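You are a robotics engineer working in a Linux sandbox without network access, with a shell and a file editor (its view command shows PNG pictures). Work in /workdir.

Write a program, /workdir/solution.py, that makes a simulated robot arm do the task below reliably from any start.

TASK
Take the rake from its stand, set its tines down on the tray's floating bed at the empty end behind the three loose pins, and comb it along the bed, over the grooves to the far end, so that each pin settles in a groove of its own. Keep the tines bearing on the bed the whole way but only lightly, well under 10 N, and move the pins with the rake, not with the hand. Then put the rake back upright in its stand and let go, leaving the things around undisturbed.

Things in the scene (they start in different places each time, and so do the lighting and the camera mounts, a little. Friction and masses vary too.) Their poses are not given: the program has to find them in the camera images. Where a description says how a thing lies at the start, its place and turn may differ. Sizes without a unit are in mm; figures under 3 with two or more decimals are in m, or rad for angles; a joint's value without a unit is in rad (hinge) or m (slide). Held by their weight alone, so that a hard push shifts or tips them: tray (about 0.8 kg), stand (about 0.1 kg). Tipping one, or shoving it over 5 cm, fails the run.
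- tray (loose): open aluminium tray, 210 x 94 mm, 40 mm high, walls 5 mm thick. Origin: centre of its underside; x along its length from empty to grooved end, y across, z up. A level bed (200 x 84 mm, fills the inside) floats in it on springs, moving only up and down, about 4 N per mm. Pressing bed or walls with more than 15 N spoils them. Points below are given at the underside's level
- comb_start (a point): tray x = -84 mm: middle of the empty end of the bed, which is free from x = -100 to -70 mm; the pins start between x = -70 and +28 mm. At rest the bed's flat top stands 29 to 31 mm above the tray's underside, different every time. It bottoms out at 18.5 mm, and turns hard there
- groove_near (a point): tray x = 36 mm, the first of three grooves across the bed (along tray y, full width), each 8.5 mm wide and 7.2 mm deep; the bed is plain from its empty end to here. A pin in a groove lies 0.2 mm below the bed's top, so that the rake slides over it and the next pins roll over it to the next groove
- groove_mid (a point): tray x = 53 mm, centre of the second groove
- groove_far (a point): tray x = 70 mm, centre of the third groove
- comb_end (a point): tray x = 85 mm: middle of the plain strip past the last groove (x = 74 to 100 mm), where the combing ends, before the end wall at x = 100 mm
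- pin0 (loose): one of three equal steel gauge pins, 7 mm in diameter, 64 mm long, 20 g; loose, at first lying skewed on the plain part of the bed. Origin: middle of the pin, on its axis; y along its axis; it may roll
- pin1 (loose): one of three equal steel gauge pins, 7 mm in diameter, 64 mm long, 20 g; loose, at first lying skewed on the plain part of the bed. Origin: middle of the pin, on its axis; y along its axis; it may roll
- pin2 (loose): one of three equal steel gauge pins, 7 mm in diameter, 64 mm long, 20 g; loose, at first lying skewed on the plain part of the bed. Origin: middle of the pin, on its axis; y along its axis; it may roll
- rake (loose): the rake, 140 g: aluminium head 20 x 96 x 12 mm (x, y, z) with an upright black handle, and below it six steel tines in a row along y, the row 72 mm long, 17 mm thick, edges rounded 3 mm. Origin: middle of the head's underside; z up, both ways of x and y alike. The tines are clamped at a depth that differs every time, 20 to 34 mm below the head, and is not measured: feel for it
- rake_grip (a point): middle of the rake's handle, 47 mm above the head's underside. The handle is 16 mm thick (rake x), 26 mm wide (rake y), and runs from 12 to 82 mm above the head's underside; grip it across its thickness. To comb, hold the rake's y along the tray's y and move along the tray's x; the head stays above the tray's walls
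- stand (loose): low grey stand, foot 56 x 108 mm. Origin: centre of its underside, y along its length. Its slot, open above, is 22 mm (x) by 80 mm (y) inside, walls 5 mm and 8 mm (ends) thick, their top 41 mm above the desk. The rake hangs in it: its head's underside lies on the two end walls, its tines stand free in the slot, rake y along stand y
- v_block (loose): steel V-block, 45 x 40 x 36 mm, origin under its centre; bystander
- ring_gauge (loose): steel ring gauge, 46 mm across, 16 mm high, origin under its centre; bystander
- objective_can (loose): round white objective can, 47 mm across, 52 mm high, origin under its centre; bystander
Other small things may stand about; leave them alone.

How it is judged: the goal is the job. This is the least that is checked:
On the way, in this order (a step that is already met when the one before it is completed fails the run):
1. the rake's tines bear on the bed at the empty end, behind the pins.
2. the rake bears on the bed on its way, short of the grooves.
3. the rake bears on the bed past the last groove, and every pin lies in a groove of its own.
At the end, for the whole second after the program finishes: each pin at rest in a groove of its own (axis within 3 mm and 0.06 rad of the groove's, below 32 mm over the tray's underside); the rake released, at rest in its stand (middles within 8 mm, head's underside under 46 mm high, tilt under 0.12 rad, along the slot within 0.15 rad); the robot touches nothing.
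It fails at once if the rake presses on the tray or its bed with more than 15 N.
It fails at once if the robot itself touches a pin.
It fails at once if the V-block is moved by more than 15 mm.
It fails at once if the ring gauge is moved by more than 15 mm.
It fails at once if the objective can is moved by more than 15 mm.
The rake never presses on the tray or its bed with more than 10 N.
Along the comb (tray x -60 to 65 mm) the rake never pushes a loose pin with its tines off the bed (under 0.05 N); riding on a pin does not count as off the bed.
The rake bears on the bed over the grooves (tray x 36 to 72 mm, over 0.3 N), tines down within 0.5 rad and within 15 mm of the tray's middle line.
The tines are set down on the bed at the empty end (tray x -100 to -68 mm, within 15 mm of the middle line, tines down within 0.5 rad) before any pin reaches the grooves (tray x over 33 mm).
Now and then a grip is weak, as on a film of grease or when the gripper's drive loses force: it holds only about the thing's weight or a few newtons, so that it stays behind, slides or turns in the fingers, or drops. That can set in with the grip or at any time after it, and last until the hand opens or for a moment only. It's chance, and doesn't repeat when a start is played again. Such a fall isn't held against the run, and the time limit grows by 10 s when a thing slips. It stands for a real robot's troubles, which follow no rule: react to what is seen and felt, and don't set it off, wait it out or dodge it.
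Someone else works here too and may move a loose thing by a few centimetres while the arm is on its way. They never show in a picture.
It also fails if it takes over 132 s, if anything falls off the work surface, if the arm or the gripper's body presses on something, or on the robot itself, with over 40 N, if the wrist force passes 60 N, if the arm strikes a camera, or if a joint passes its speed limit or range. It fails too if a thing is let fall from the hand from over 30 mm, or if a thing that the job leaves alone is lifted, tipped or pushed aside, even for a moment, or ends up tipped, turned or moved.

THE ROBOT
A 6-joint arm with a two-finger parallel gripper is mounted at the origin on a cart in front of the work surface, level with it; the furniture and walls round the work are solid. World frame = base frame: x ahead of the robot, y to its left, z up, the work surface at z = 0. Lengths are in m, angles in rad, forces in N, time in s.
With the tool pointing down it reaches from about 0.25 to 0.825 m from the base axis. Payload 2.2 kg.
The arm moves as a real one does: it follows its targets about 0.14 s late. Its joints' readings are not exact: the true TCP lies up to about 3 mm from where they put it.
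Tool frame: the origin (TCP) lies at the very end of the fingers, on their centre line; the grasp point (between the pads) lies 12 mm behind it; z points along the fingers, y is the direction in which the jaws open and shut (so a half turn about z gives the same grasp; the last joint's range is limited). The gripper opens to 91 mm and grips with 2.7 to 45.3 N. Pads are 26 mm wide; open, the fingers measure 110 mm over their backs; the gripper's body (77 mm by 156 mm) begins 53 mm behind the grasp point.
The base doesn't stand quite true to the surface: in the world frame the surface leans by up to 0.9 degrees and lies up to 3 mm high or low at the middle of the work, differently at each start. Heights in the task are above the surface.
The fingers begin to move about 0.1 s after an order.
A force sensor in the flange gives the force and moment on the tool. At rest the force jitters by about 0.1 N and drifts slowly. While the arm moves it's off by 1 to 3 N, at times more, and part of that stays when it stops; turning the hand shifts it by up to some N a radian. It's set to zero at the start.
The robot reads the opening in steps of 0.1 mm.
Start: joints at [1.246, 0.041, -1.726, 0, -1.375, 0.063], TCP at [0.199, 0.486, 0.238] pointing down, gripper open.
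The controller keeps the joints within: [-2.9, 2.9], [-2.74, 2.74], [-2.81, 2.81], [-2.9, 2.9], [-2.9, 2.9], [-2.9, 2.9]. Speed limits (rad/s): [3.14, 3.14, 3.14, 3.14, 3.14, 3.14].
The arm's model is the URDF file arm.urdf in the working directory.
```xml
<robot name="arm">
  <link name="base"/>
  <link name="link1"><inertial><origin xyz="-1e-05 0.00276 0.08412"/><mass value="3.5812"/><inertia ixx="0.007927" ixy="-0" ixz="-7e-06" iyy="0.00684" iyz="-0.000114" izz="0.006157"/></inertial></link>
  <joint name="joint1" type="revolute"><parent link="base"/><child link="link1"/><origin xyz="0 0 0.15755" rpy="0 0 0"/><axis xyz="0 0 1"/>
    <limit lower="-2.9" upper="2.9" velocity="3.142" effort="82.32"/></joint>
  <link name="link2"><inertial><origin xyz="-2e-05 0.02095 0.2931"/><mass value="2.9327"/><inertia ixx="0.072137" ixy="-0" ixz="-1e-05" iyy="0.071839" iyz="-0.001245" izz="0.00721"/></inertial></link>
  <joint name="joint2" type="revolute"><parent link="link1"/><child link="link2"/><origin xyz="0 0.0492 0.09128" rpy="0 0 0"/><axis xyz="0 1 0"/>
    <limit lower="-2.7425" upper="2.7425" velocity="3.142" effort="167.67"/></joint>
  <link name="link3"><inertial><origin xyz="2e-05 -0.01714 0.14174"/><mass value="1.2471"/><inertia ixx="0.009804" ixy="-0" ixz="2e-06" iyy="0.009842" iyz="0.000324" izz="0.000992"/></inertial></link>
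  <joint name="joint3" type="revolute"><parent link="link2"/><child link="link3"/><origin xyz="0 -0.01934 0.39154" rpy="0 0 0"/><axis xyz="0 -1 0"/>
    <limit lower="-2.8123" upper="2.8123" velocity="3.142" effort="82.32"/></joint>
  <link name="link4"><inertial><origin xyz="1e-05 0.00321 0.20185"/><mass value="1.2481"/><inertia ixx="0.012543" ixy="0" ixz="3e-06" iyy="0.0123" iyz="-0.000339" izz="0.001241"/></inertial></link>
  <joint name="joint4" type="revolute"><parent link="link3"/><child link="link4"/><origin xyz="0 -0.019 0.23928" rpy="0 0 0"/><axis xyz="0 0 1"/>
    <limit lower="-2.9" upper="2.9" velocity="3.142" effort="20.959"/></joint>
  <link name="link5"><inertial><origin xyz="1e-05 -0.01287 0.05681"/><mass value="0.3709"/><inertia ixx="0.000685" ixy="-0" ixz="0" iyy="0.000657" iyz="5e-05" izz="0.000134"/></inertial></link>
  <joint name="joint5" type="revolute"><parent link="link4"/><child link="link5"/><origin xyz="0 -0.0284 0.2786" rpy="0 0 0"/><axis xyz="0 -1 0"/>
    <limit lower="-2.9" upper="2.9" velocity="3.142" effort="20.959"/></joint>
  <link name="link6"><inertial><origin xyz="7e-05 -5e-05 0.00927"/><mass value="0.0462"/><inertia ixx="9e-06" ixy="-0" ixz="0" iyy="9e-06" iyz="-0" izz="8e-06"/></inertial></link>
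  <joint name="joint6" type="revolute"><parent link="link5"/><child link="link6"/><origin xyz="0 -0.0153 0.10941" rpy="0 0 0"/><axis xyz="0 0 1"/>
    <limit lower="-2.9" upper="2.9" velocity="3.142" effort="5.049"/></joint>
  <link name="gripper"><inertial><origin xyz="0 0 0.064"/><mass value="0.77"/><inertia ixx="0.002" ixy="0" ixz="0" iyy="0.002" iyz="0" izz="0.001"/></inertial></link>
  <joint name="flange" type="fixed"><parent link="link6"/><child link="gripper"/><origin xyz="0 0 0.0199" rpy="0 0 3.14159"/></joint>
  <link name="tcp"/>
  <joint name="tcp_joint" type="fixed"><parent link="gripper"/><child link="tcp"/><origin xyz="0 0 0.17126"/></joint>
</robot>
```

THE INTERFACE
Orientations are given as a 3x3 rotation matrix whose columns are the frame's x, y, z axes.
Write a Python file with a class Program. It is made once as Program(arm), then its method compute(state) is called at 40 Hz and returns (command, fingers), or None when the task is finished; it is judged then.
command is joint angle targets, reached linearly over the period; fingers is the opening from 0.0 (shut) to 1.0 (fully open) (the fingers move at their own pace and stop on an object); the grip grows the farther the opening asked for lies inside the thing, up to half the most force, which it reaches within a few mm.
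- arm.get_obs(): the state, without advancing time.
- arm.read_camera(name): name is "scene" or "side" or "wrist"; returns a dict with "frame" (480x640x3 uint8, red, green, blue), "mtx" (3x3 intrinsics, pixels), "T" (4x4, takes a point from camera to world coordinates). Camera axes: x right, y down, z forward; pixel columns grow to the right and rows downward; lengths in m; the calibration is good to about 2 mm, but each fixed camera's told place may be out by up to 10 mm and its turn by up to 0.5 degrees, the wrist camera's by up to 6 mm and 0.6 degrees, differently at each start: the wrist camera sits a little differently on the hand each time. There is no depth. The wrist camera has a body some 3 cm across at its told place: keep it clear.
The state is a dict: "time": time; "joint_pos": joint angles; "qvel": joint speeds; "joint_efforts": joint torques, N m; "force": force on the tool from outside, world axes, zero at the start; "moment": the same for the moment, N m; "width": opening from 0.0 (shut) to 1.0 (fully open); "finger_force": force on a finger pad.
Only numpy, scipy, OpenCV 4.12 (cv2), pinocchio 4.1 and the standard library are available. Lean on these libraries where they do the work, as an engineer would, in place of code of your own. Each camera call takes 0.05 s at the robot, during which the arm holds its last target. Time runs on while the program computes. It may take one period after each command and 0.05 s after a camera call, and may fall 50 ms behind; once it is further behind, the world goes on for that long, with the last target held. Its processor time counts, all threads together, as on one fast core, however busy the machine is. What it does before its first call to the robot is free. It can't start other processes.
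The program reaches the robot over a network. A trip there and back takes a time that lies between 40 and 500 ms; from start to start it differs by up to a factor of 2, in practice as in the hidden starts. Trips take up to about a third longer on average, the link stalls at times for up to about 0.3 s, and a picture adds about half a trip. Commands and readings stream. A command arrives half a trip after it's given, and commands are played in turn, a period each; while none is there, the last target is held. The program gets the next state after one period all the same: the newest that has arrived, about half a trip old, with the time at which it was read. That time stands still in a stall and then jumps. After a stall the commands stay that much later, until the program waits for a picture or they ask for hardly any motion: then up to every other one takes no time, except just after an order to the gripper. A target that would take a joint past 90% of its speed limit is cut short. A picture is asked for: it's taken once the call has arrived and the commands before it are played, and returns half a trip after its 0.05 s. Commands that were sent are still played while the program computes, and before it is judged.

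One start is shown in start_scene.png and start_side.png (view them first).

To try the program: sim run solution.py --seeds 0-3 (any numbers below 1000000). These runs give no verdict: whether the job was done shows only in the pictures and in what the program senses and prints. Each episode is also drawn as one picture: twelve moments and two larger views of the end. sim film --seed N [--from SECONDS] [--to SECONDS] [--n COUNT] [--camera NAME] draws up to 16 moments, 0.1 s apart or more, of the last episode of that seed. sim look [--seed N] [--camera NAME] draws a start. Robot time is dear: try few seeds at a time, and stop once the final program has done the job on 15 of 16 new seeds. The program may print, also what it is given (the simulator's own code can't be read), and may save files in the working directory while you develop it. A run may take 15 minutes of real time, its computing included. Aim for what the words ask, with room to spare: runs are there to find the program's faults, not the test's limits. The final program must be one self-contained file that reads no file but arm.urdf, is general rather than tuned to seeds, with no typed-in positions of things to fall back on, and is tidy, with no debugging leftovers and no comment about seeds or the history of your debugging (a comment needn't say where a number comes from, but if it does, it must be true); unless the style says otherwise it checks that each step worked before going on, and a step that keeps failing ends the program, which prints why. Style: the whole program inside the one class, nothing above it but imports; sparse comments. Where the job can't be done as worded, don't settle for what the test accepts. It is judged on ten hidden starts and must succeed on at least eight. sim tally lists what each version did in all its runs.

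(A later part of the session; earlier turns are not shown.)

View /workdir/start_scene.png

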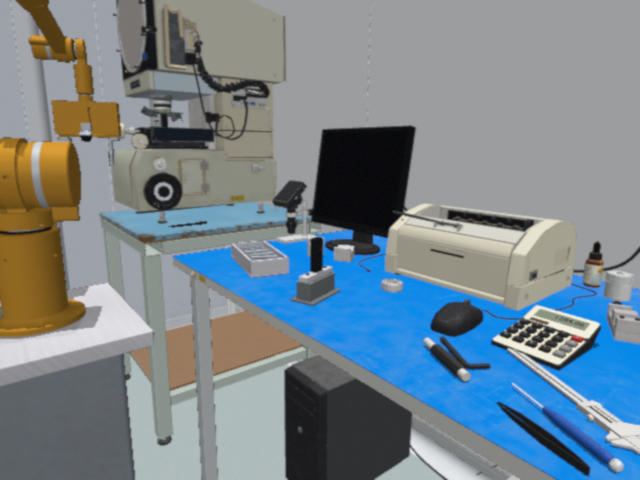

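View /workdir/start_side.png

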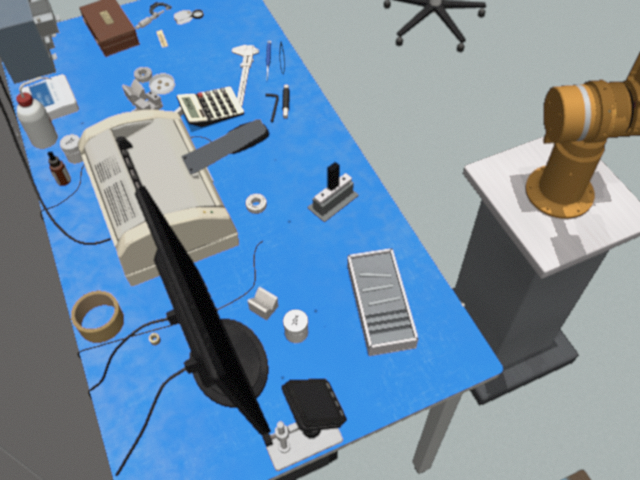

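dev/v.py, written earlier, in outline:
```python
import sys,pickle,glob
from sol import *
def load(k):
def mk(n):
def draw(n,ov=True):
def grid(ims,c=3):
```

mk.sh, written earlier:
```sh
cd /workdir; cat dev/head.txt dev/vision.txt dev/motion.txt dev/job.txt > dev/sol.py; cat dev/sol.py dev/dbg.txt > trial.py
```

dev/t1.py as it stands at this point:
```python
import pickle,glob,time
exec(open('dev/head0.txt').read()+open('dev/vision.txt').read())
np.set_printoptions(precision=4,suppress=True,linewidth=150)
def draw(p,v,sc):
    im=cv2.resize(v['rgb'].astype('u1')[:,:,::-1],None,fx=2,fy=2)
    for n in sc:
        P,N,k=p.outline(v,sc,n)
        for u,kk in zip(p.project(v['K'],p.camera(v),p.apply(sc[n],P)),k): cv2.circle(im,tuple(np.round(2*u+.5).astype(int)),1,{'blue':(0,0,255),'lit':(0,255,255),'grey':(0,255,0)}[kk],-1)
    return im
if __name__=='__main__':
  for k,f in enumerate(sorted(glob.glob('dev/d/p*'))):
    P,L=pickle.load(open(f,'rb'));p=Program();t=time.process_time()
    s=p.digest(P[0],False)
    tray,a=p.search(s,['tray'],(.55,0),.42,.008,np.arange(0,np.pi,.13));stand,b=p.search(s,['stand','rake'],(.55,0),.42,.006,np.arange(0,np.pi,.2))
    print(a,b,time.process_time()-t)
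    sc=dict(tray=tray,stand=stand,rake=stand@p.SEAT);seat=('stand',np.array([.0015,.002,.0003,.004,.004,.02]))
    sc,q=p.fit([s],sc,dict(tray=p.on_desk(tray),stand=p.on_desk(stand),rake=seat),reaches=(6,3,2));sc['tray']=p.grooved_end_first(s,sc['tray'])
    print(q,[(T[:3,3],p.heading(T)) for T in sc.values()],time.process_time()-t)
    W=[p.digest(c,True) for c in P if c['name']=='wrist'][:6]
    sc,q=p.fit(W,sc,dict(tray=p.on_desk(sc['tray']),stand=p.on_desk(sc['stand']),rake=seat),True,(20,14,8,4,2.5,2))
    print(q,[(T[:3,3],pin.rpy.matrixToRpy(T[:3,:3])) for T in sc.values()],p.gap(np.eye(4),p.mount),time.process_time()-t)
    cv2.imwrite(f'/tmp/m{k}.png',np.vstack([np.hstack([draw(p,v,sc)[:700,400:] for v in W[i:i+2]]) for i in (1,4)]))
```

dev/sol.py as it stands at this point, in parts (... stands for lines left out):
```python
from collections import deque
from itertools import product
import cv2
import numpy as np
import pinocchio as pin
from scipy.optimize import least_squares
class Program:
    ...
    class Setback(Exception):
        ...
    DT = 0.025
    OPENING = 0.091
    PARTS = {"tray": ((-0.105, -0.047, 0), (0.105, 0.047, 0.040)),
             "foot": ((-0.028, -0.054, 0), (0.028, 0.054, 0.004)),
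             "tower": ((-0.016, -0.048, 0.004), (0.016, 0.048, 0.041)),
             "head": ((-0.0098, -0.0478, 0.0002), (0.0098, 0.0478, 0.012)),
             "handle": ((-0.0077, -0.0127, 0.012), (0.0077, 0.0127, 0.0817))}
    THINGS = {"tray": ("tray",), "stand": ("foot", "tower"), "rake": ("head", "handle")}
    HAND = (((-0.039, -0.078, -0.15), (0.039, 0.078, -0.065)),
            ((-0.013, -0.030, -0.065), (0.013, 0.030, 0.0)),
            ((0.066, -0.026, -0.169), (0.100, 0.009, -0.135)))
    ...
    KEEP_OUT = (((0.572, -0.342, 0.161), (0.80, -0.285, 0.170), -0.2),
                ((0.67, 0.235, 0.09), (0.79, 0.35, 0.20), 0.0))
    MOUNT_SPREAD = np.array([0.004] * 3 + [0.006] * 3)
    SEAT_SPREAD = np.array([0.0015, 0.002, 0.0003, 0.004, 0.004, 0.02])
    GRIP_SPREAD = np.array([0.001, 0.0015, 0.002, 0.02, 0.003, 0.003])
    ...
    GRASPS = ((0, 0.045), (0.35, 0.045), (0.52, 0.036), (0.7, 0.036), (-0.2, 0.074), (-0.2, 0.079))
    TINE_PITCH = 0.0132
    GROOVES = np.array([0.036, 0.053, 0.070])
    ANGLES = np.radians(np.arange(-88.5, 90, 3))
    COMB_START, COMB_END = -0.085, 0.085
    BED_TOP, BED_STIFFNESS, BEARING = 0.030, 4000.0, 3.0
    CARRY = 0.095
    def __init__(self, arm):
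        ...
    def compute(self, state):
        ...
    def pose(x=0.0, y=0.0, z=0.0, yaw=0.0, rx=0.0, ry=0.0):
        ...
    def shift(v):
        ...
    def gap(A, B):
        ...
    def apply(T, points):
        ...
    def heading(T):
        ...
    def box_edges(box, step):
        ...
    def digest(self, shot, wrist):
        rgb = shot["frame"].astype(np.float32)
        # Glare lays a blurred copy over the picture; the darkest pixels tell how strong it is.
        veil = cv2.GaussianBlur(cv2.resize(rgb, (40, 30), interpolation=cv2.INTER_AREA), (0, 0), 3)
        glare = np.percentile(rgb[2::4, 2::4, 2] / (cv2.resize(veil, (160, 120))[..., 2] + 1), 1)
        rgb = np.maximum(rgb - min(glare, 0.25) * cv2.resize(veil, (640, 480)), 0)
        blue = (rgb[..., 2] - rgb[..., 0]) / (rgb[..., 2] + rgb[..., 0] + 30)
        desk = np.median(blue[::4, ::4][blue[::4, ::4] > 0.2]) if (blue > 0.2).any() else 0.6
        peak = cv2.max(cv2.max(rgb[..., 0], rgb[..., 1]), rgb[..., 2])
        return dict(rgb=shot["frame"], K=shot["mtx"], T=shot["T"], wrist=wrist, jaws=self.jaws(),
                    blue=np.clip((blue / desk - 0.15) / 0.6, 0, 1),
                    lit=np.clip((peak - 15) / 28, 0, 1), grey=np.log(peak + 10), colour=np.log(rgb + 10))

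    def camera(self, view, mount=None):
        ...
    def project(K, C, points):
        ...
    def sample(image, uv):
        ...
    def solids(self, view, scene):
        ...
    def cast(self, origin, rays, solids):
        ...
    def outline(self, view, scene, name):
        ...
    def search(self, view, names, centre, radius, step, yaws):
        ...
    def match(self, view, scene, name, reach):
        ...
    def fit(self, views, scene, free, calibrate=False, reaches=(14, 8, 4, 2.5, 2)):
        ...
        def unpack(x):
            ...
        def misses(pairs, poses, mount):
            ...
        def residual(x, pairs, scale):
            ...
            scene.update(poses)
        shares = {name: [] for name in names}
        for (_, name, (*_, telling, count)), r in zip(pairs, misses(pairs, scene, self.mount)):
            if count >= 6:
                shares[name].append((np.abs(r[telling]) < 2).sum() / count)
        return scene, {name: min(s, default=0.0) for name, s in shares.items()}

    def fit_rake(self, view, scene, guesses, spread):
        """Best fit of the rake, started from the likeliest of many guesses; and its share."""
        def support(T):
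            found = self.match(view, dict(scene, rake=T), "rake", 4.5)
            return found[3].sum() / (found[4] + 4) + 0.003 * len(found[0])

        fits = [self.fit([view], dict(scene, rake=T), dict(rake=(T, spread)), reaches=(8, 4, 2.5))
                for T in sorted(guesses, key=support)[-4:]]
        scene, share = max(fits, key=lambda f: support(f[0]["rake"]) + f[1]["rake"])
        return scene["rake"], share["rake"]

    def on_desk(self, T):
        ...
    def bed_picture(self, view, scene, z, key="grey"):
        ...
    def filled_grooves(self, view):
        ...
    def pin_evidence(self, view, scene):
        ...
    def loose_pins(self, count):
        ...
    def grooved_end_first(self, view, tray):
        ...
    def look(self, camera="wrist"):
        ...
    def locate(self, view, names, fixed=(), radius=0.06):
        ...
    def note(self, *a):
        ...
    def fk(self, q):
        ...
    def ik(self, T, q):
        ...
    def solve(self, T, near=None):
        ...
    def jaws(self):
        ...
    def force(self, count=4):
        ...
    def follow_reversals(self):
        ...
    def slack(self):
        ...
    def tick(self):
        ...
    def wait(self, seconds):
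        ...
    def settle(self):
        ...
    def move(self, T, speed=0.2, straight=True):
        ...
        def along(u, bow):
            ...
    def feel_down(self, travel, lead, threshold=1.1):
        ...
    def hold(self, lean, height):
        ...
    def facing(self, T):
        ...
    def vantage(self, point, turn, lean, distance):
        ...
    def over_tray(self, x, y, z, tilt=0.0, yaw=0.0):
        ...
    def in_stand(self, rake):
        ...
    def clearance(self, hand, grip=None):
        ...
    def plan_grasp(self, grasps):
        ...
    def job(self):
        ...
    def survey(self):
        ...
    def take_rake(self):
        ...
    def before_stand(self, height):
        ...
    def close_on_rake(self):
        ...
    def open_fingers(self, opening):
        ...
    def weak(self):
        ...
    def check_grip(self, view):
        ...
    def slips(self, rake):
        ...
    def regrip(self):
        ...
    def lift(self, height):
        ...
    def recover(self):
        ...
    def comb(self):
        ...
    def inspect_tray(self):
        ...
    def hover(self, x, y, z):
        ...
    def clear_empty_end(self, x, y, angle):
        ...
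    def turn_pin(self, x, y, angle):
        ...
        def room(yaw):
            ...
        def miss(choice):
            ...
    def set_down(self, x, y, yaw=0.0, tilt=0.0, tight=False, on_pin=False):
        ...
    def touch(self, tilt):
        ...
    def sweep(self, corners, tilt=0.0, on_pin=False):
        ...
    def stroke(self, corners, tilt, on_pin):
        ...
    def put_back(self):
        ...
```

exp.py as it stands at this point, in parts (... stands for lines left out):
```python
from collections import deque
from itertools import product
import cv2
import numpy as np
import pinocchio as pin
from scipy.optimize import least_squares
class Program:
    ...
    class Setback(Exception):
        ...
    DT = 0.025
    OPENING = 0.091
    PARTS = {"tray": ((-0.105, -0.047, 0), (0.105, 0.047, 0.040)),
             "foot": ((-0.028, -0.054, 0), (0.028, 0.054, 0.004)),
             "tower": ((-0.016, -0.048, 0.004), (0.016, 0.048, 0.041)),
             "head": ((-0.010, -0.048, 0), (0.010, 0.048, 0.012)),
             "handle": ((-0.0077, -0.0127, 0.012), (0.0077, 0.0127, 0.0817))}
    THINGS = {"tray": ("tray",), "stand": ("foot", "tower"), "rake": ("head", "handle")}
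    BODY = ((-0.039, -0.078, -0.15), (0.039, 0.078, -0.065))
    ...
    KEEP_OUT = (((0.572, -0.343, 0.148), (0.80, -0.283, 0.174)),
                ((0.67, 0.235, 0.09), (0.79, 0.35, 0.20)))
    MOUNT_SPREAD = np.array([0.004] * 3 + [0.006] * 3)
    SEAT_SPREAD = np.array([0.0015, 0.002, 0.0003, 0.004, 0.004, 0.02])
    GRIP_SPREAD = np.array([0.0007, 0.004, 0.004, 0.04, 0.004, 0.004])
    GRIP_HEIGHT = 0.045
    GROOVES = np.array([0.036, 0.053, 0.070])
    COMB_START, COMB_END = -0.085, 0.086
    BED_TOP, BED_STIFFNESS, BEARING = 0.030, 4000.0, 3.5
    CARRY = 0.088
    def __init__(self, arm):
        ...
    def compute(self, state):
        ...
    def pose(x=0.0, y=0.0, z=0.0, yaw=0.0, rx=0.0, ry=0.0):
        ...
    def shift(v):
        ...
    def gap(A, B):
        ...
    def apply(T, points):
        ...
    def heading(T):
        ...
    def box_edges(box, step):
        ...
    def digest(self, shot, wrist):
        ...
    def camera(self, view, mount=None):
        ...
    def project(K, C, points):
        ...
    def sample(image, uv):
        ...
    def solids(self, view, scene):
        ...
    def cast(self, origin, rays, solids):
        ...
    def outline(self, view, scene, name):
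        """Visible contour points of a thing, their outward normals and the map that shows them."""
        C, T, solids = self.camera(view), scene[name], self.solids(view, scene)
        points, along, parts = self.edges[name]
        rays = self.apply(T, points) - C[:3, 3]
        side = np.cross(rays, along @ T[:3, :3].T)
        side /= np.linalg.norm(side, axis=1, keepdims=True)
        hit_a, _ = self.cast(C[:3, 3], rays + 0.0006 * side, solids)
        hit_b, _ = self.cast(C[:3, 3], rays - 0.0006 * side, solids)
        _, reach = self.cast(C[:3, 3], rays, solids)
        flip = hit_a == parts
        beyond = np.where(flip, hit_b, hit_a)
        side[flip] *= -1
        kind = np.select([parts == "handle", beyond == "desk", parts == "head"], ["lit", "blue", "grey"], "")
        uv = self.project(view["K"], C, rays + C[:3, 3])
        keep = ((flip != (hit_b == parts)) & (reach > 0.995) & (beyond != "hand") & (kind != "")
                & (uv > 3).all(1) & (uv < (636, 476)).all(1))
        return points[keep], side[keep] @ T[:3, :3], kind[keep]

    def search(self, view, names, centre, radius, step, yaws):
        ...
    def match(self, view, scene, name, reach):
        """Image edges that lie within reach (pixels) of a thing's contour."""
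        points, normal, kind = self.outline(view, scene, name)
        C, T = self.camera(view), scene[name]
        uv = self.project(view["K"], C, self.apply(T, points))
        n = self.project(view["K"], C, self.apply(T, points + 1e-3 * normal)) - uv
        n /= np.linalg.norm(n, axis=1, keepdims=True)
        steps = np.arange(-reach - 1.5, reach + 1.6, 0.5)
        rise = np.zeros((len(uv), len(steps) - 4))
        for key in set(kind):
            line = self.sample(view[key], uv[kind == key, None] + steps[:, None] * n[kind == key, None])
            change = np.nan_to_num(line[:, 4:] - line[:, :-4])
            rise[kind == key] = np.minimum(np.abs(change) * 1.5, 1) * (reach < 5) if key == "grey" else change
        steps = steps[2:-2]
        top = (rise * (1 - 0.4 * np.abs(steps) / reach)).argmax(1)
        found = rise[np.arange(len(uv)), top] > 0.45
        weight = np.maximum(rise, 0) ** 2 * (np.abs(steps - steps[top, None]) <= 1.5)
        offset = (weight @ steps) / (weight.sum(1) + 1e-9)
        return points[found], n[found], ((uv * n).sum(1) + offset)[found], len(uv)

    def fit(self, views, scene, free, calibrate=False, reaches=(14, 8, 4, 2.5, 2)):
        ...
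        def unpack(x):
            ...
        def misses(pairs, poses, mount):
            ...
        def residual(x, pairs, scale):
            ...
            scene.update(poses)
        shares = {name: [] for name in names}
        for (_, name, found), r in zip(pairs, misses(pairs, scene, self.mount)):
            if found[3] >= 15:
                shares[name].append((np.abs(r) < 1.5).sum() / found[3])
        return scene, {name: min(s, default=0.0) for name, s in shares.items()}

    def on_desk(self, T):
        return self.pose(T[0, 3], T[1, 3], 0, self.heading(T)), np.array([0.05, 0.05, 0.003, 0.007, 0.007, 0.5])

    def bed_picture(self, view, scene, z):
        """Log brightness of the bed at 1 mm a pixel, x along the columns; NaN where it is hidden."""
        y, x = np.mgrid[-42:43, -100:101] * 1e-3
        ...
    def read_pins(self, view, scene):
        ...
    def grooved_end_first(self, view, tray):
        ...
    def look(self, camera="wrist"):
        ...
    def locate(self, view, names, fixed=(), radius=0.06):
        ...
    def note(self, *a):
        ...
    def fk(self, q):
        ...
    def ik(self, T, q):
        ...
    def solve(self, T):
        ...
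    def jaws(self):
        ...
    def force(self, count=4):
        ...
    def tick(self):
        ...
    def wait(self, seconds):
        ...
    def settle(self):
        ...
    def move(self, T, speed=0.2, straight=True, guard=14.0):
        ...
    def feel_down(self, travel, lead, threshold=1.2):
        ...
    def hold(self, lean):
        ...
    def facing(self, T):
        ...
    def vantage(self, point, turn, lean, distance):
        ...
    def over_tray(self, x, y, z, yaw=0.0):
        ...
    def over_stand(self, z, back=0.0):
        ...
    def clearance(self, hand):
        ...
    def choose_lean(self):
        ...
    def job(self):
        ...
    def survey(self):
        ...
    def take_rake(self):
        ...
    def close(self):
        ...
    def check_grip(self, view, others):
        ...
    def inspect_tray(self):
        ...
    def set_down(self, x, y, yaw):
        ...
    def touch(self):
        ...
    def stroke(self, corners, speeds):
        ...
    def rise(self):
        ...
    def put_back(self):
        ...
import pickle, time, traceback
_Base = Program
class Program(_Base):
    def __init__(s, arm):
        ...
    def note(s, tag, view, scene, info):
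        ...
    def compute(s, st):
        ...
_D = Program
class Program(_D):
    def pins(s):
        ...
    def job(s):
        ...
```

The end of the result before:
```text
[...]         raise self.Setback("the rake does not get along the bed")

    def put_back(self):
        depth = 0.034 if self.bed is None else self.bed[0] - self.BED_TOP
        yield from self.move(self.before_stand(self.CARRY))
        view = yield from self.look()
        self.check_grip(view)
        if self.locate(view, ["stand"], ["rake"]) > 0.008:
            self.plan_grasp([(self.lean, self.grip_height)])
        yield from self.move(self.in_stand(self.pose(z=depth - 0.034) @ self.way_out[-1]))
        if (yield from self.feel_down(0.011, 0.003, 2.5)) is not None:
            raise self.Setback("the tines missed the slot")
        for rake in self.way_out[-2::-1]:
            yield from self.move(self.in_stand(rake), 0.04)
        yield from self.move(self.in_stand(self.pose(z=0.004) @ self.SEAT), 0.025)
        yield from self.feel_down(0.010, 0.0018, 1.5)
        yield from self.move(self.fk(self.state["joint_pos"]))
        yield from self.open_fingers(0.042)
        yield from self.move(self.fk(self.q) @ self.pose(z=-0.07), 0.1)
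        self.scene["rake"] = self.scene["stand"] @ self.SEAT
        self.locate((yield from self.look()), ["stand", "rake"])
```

```bash
cd /workdir && cat > dev/g1.py <<'E'
from v import *
ims=[]
for f in sorted(glob.glob('dev/d/r*'))[-16:]:
    N,L=pickle.load(open(f,'rb'));G=[n for n in N if n['tag']=='grip']
    if not G: continue
    print(f,len(G),[ (round(n['t']),round(n['info'][0],2)) for n in G][:10])
    for n in (G[0],G[min(2,len(G)-1)]): ims.append(draw(n)[120:480,190:470])
cv2.imwrite('/tmp/a.png',grid(ims[:14],7));cv2.imwrite('/tmp/b.png',grid(ims[14:],7))
E
python dev/g1.py
```

View /tmp/a.png

View /tmp/b.png

```text
dev/d/r1799220979975.pk 11 [(15, 1.0), (18, 1.0), (20, 0.94), (29, 1.0), (30, 1.0), (56, 1.0), (58, 1.0), (60, 1.0), (82, 1.0), (84, 1.0)]
dev/d/r1799221076196.pk 9 [(17, 1.0), (20, 1.0), (22, 1.0), (46, 1.0), (47, 1.0), (49, 1.0), (70, 1.0), (72, 1.0), (76, 0.94)]
dev/d/r1799221206602.pk 6 [(17, 1.0), (20, 0.86), (21, 0.87), (51, 0.83), (53, 0.86), (56, 0.82)]
dev/d/r1799221262666.pk 19 [(18, 1.0), (21, 1.0), (23, 0.89), (47, 1.0), (48, 1.0), (50, 1.0), (69, 1.0), (71, 1.0), (74, 1.0), (75, 1.0)]
dev/d/r1799221273241.pk 13 [(17, 1.0), (20, 1.0), (22, 1.0), (42, 1.0), (44, 1.0), (49, 1.0), (51, 1.0), (81, 1.0), (83, 1.0), (85, 1.0)]
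dev/d/r1799221558126.pk 6 [(16, 1.0), (19, 1.0), (20, 1.0), (42, 1.0), (44, 1.0), (46, 1.0)]
dev/d/r1799221566439.pk 6 [(19, 0.95), (22, 0.79), (24, 0.89), (48, 0.89), (50, 0.84), (52, 0.89)]
dev/d/r1799221571896.pk 6 [(19, 0.88), (23, 0.83), (25, 0.96), (53, 0.96), (55, 1.0), (58, 0.96)]
dev/d/r1799221644081.pk 6 [(16, 1.0), (19, 1.0), (20, 1.0), (43, 1.0), (45, 1.0), (48, 1.0)]
dev/d/r1799221649214.pk 6 [(17, 1.0), (20, 1.0), (22, 1.0), (45, 1.0), (47, 1.0), (49, 1.0)]
dev/d/r1799221677225.pk 18 [(17, 0.75), (21, 0.78), (23, 0.78), (50, 0.71), (51, 0.9), (55, 0.9), (60, 0.9), (61, 0.9), (65, 0.9), (67, 0.89)]
dev/d/r1799221705700.pk 6 [(16, 1.0), (19, 1.0), (21, 1.0), (42, 1.0), (43, 1.0), (47, 1.0)]
dev/d/r1799221714004.pk 6 [(15, 1.0), (17, 0.95), (19, 1.0), (41, 1.0), (43, 1.0), (45, 0.95)]
dev/d/r1799221739579.pk 20 [(16, 0.46), (18, 0.86), (20, 0.81), (34, 0.78), (36, 0.76), (37, 0.75), (51, 0.93), (52, 0.93), (54, 0.93), (65, 0.93)]
dev/d/r1799221766929.pk 6 [(16, 1.0), (19, 1.0), (21, 1.0), (45, 1.0), (46, 1.0), (49, 1.0)]
dev/d/r1799221780859.pk 17 [(17, 0.7), (20, 0.82), (22, 0.81), (38, 0.81), (40, 0.82), (41, 0.81), (55, 0.81), (57, 0.81), (59, 0.81), (73, 0.81)]
```

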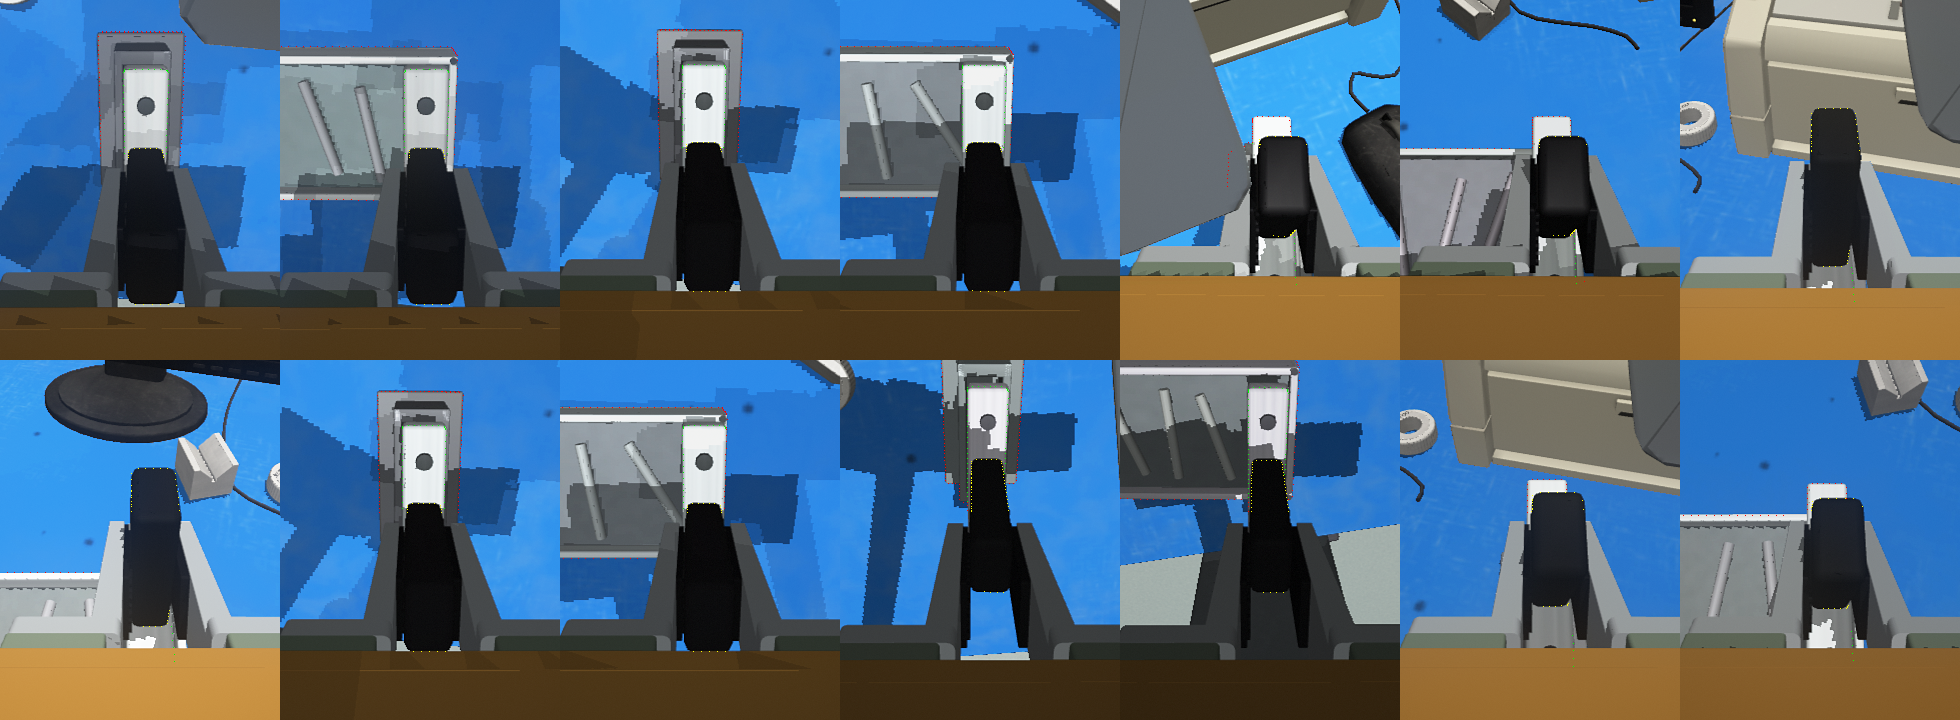

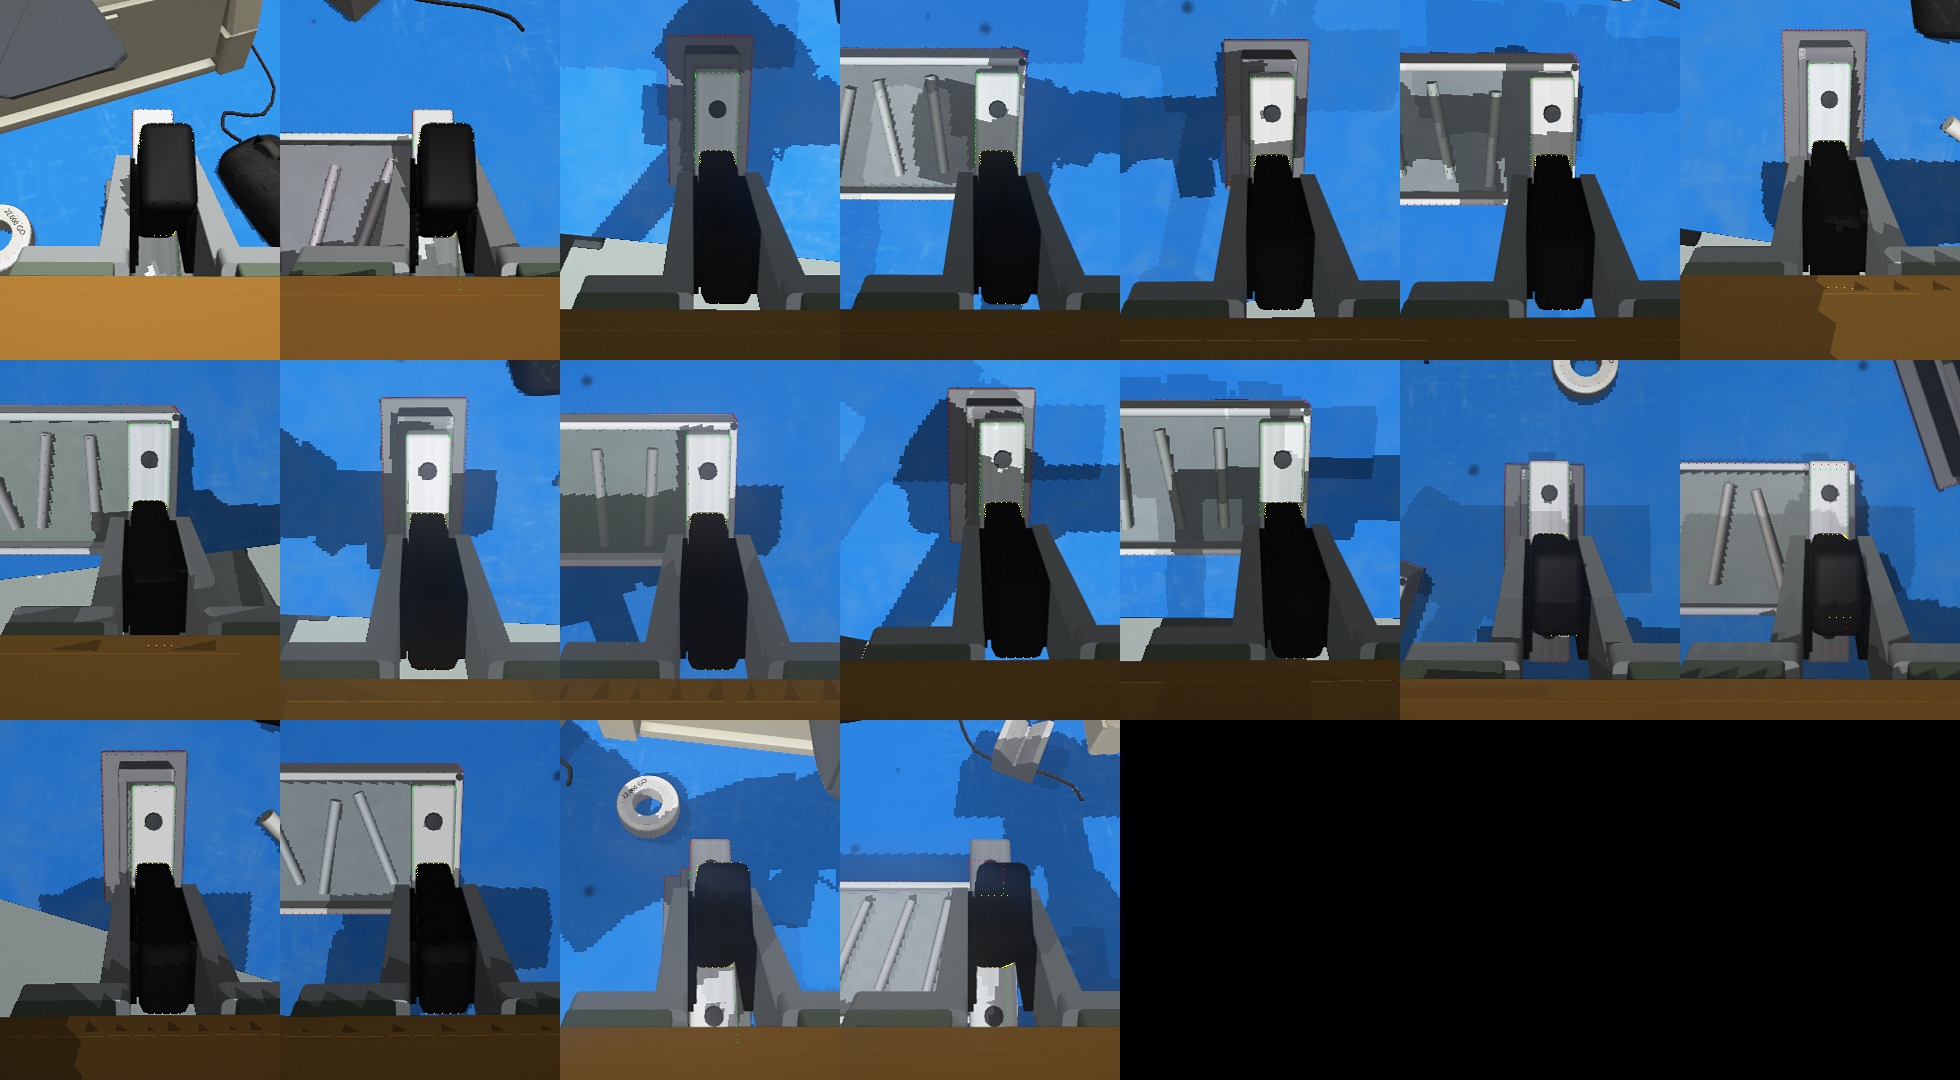

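```bash
cd /workdir && cat > dev/g2.py <<'E'
from v import *
ims=[]
for k,i in (('739579',0),('739579',2),('780859',0),('677225',0),('677225',2),('206602',0),('566439',1),('273241',2),('571896',1),('644081',0)):
    N,L=load(k);n=[n for n in N if n['tag']=='grip'][i];p,v=mk(n)
    peak=np.exp(v['grey'])-10
    c=cv2.applyColorMap(np.clip(peak*2.5,0,255).astype('u1'),cv2.COLORMAP_JET)
    R=n['T']@np.linalg.inv(n['eye'])@n['grip']
    a=np.linspace(0,6.28,20)
    for s in (1,-1):
        for u in p.project(v['K'],p.camera(v),p.apply(R,np.c_[.004*np.cos(a),s*.032+.004*np.sin(a),0*a+.012])):
            if u[1]<479:c[int(u[1]+.5),int(u[0]+.5)]=255
    ims.append(cv2.resize(c[160:450,270:400],None,fx=2,fy=2,interpolation=0))
    f=n['frame'].astype(float);b=(f[...,2]-f[...,0])/(f[...,2]+f[...,0]+30);print(k,np.median(b[380:450:5,200:440],1).round(2))
cv2.imwrite('/tmp/a.png',grid(ims,5))
E
python dev/g2.py
```

View /tmp/a.png

```text
739579 [ 0.1   0.08  0.06  0.06  0.05  0.02  0.02  0.02  0.01  0.    0.   -0.01 -0.41 -0.41]
739579 [ 0.06  0.05  0.04  0.05  0.03  0.02  0.02  0.02  0.01  0.    0.    0.   -0.41 -0.41]
780859 [ 0.06  0.06  0.05  0.04  0.04  0.04  0.03  0.03  0.03  0.03 -0.36 -0.37 -0.38 -0.39]
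677225 [ 0.02  0.    0.   -0.37 -0.41 -0.41 -0.41 -0.41 -0.41 -0.41 -0.41 -0.41 -0.41 -0.41]
677225 [ 0.02  0.    0.   -0.39 -0.42 -0.42 -0.42 -0.42 -0.42 -0.42 -0.42 -0.42 -0.42 -0.42]
206602 [ 0.01  0.    0.    0.02 -0.47 -0.47 -0.47 -0.47 -0.47 -0.47 -0.47 -0.47 -0.47 -0.47]
566439 [ 0.01  0.01  0.01 -0.02 -0.02 -0.02 -0.42 -0.42 -0.43 -0.43 -0.44 -0.44 -0.44 -0.44]
273241 [ 0.02  0.03  0.03  0.02  0.    0.   -0.05 -0.41 -0.41 -0.41 -0.44 -0.41 -0.41 -0.41]
571896 [ 0.01  0.    0.    0.03 -0.46 -0.46 -0.46 -0.47 -0.46 -0.46 -0.46 -0.47 -0.47 -0.47]
644081 [ 0.03  0.03  0.02  0.03  0.04  0.04  0.04  0.01  0.01  0.01 -0.37 -0.38 -0.38 -0.38]
```

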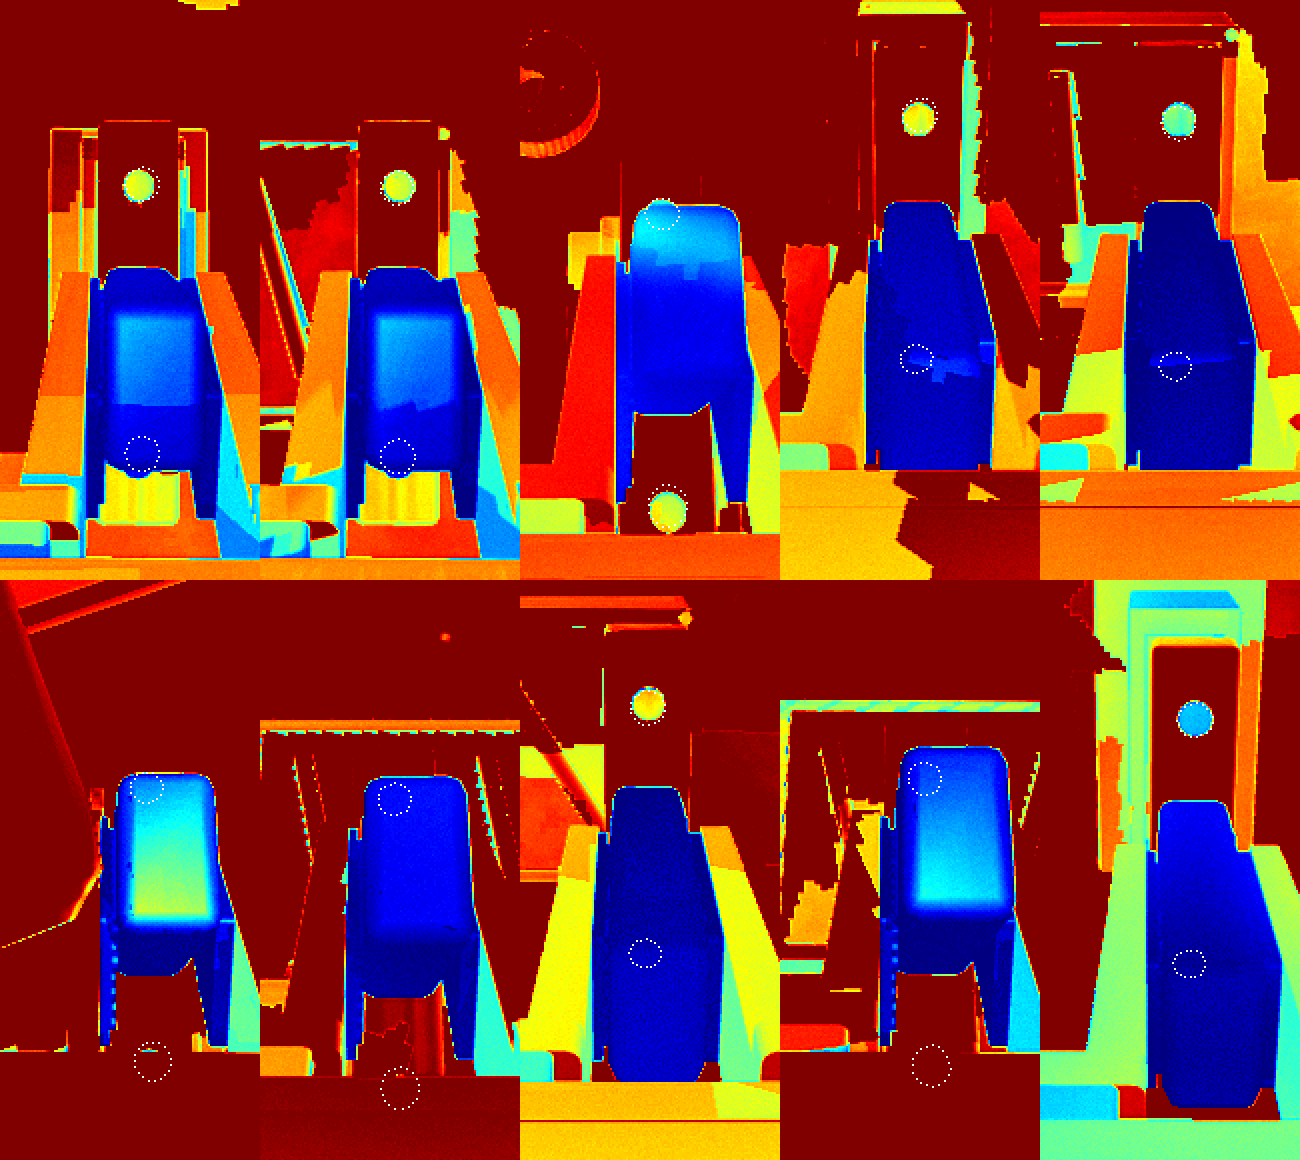

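```bash
cd /workdir && python - <<'E'
import re
v=open('dev/vision.txt').read()
v=v.replace('''        return dict(rgb=shot["frame"], K=shot["mtx"], T=shot["T"], wrist=wrist, jaws=self.jaws(),
                    blue=np.clip((blue / desk - 0.15) / 0.6, 0, 1),
                    lit=np.clip((peak - 15) / 28, 0, 1), grey=np.log(peak + 10), colour=np.log(rgb + 10))
''','''        body = np.median(blue[360:, 220:440], axis=1) < -0.2  # the orange gripper fills the wrist camera's last rows
        return dict(rgb=shot["frame"], K=shot["mtx"], T=shot["T"], wrist=wrist, jaws=self.jaws(),
                    rows=476 - body.sum() if wrist else 476, blue=np.clip((blue / desk - 0.15) / 0.6, 0, 1),
                    lit=np.clip((peak - 15) / 28, 0, 1), grey=np.log(peak + 10), colour=np.log(rgb + 10))
''')
v=v.replace('(uv < (636, 476)).all(1))','(uv < (636, view["rows"])).all(1))')
v=v.replace('''            line = self.sample(view[key], uv[kind''','''            line = self.sample(view[key][:view["rows"] + 2], uv[kind''')
a=v.index('    def fit_rake');b=v.index('    def on_desk')
v=v[:a]+'''    def likeness(self, view, rakes):
        """For each pose of the rake: the pixels between the fingers that its black handle explains, less those that
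        gainsay its handle or its bright head."""
        C, box = self.camera(view), np.s_[:view["rows"], 250:420]
        v, u = np.mgrid[box][:, ::2, ::2]
        rays = np.c_[u.ravel(), v.ravel(), np.ones(u.size)] @ np.linalg.inv(view["K"]).T @ C[:3, :3].T
        free = self.cast(C[:3, 3], rays, self.solids(view, {}))[0].reshape(u.shape) != "hand"
        blue = view["blue"][box]
        free = cv2.resize(free.astype(np.float32), blue.shape[::-1])
        black = np.clip((75 - np.exp(view["grey"][box])) / 25, 0, 1) * (1 - blue)
        worth = dict(handle=(2 * black - 1) * free, head=-blue * free)
        scores = []
        for rake in rakes:
            drawn = np.zeros_like(blue, np.uint8)
            for label, part in enumerate(self.THINGS["rake"], 1):
                corners = self.apply(rake, np.array(list(product(*zip(*self.PARTS[part])))))
                uv = np.clip(self.project(view["K"], C, corners) - (250, 0), -999, 999)
                cv2.fillConvexPoly(drawn, cv2.convexHull(np.rint(uv).astype(np.int32)), label)
            scores.append(worth["head"][drawn == 1].sum() + worth["handle"][drawn == 2].sum())
        return np.array(scores)

'''+v[b:]
open('dev/vision.txt','w').write(v)
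E
sh dev/mk.sh; cat > dev/g3.py <<'E'
from v import *
import time
for f in sorted(glob.glob('dev/d/r*'))[-22:]:
    N,L=pickle.load(open(f,'rb'));G=[]
    for n in N:
        if n['tag']=='regrip':break
        if n['tag']=='grip':G.append(n)
    if not G: continue
    g0=G[0]['grip'];h=np.linalg.inv(g0);gh=(h[:3,3]-.012*h[:3,2])[2];lean=np.degrees(np.arcsin(-h[1,2]));out=[]
    for n in G[:6]:
        p,v=mk(n);p.grip_height=gh;R=n['T']@np.linalg.inv(n['eye'])@g0
        piv=p.pose(z=gh);H=list(product(np.arange(-0.044, 0.021, 0.004), np.arange(-0.4, 0.41, 0.05)))
        t=time.time();s=p.likeness(v,[R]+[R@piv@p.pose(z=z,rx=a)@np.linalg.inv(piv) for z,a in H]);t=time.time()-t
        k=s[1:].argmax();far=np.array([abs(z)>.009 or abs(a)>.12 for z,a in H]);k2=np.where(far,s[1:],-1e9).argmax()
        out.append('%4d+%3d(%d,%.2f) %4d(%d,%.2f)'%(s[0],s[1+k]-s[0],H[k][0]*1e3,H[k][1],s[1+k2]-s[0],H[k2][0]*1e3,H[k2][1]))
    print(f[-9:],'%3.0f'%lean,v['rows'],'%.2f'%t,' | '.join(out))
E
python dev/g3.py
```

```text
951825.pk   0 408 0.04 4254+ 17(8,-0.15)   17(8,-0.15) | 4309+ 21(8,-0.15)   21(8,-0.15) | 4184+  7(-3,-0.00) -312(0,-0.15) | 4304+ 18(8,-0.15)   18(8,-0.15) | 4301+ 11(8,-0.15)   11(8,-0.15) | 4279+  2(8,-0.15)    2(8,-0.15)
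275178.pk   0 424 0.04 4366+  0(0,-0.00) -150(12,-0.15) | 4404+113(4,-0.00)   83(12,-0.15) | 4398+ 60(4,-0.00)  -71(12,-0.10) | 4397+ 57(4,-0.00)   26(12,-0.15) | 4403+109(4,-0.00)   82(12,-0.15) | 4385+112(4,-0.00)   75(12,-0.15)
412802.pk   0 425 0.04 4763+ 13(0,0.05)  -51(16,-0.20) | 4687+ 77(0,0.05)  -49(12,-0.10) | 4685+ 76(0,0.05)  -46(12,-0.10) | 4693+ 74(0,0.05)  -45(16,-0.20) | 4686+ 77(0,0.05)  -49(12,-0.10) | 4689+ 76(0,0.05)  -51(16,-0.20)
694097.pk   0 425 0.04 4736+ 42(0,0.05)  -35(12,-0.10) | 4738+ 44(0,0.05)  -37(12,-0.10) | 4738+ 44(0,0.05)  -37(12,-0.10) | 4738+ 45(0,0.05)  -37(12,-0.10) | 4738+ 45(0,0.05)  -37(12,-0.10) | 4736+ 44(0,0.05)  -36(12,-0.10)
866086.pk   0 425 0.04 4347+  0(0,-0.00) -182(12,-0.15) | 4375+140(4,-0.00)  108(12,-0.15) | 4371+ 82(4,-0.00)   25(12,-0.10) | 4371+ 83(4,-0.00)   50(12,-0.15) | 4376+143(4,-0.00)  114(12,-0.15) | 4355+  0(0,-0.00) -165(12,-0.15)
979975.pk   0 423 0.04 4923+135(4,-0.00)  112(20,-0.25) | 4935+135(4,-0.00)  104(12,-0.10) | 4890+135(4,-0.00)  104(12,-0.10) | 4900+135(4,-0.00)  123(20,-0.25) | 4935+135(4,-0.00)  104(12,-0.10) | 4876+135(4,-0.00)  100(12,-0.10)
076196.pk   0 407 0.04 4550+131(4,-0.00)  103(20,-0.25) | 4553+131(4,-0.00)   98(12,-0.10) | 4553+130(4,-0.00)   99(12,-0.10) | 4553+130(4,-0.00)  120(20,-0.25) | 4553+130(4,-0.00)   99(12,-0.10) | 4552+131(4,-0.00)   98(12,-0.10)
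206602.pk  40 392 0.04 1521+418(-7,-0.00)  366(-11,0.05) | 2410+301(-7,-0.00)  273(-11,0.05) | 2317+370(-7,-0.00)  320(-11,0.05) | 2291+389(-7,-0.00)  333(-11,0.05) | 2318+341(-7,-0.00)  307(-11,0.05) | 1974+340(-7,-0.00)  305(-11,0.05)
262666.pk  65 404 0.04 5111+ 68(0,-0.05) -241(0,-0.15) | 4748+106(0,-0.05) -149(0,-0.15) | 4517+103(0,-0.05) -174(0,-0.15) | 5082+ 80(0,-0.05) -237(0,-0.15) | 4790+126(0,-0.05) -135(0,-0.15) | 4568+133(0,-0.05) -140(0,-0.15)
273241.pk   0 407 0.04 4531+131(4,-0.00)  108(12,-0.10) | 4539+131(4,-0.00)  102(12,-0.10) | 4527+115(0,0.05)  -74(4,0.15) | 4541+131(4,-0.00)  102(12,-0.10) | 4537+131(4,-0.00)  104(12,-0.10) | 4538+130(4,-0.00)   99(12,-0.10)
558126.pk -11 416 0.04 3868+ 82(0,0.05) -285(0,0.15) | 3940+1223(20,-0.15) 1223(20,-0.15) | 3952+1149(20,-0.15) 1149(20,-0.15) | 3866+103(0,0.05) -265(0,0.15) | 3895+1239(20,-0.15) 1239(20,-0.15) | 3805+ 99(0,0.05) -246(0,0.15)
566439.pk  40 404 0.04 2816+715(-15,0.10)  715(-15,0.10) | 2523+793(-19,0.10)  793(-19,0.10) | 2006+1274(-19,0.10) 1274(-19,0.10) | 2025+1282(-19,0.10) 1282(-19,0.10) | 2520+794(-19,0.10)  794(-19,0.10) | 2497+812(-19,0.10)  812(-19,0.10)
571896.pk  40 392 0.04 2524+283(-7,0.05)  151(-11,0.10) | 3312+145(-7,0.05)   79(-11,0.10) | 3251+227(-7,0.05)  126(-11,0.10) | 3180+268(-7,0.05)  119(-11,0.10) | 3234+212(-7,0.05)   92(-11,0.10) | 2987+234(-7,0.05)  111(-11,0.10)
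644081.pk   0 426 0.04 4355+  0(0,-0.00)  -84(12,-0.15) | 4398+  0(0,-0.00)  -85(12,-0.15) | 4387+  0(0,-0.00) -129(12,-0.15) | 4355+  0(0,-0.00)  -51(12,-0.15) | 4357+  0(0,-0.00)  -57(12,-0.15) | 4244+  0(0,-0.00)  -60(12,-0.15)
649214.pk   0 434 0.04 4450+ 22(0,0.05)  -41(12,-0.15) | 4458+ 25(0,0.05)  -47(12,-0.15) | 4454+ 25(0,0.05) -137(4,0.15) | 4407+ 26(0,0.05)  -66(16,-0.20) | 4408+ 26(0,0.05)  -71(12,-0.10) | 4408+ 23(0,0.05)  -19(12,-0.10)
677225.pk   0 391 0.04 3680+123(0,0.10)  118(16,-0.15) | 3663+121(0,0.10)  118(16,-0.15) | 3660+121(0,0.10)  109(16,-0.15) | 3685+122(0,0.10)  110(16,-0.15) | 3656+122(0,0.10)  119(16,-0.15) | 3654+124(0,0.10)  117(16,-0.15)
705700.pk   0 435 0.04 4810+  0(0,-0.00)  -63(16,-0.20) | 4798+  0(0,-0.00)  -97(16,-0.20) | 4800+  0(0,-0.00) -119(12,-0.10) | 4772+  0(0,-0.00) -126(12,-0.10) | 4783+  0(0,-0.00) -121(16,-0.20) | 4780+  0(0,-0.00) -120(12,-0.10)
714004.pk   0 417 0.04 4325+ 20(4,-0.05)    1(12,-0.20) | 4292+ 23(4,-0.05)  -15(12,-0.20) | 4327+ 20(4,-0.05)  -51(8,-0.15) | 4290+ 24(4,-0.05)    6(16,-0.25) | 4282+ 22(4,-0.05)  -36(16,-0.25) | 4318+ 20(4,-0.05)   -3(12,-0.20)
739579.pk  20 435 0.05 2674+  0(0,-0.00) -242(-11,-0.00) | 2775+  0(0,-0.00) -219(-11,-0.10) | 2684+  0(0,-0.00) -254(-11,-0.00) | 2651+  0(0,-0.00) -221(-11,-0.00) | 2764+  0(0,-0.00) -216(-11,-0.10) | 2662+  0(0,-0.00) -230(-11,-0.00)
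766929.pk   0 412 0.04 4333+ 39(12,-0.15)   39(12,-0.15) | 4337+ 39(12,-0.15)   39(12,-0.15) | 4339+ 39(12,-0.15)   39(12,-0.15) | 4321+ 47(4,-0.00)   39(12,-0.15) | 4326+ 41(4,-0.00)   39(12,-0.15) | 4316+ 51(4,-0.00)   39(12,-0.15)
780859.pk  40 423 0.04 2486+621(-7,-0.00)  498(-11,0.05) | 2649+513(-7,-0.00)  409(-11,0.05) |  871+817(-23,-0.05)  817(-23,-0.05) |  760+910(-23,-0.05)  910(-23,-0.05) | 1736+697(-7,-0.00)  579(-11,-0.00) | 1177+724(-7,-0.00)  703(-11,-0.00)
```

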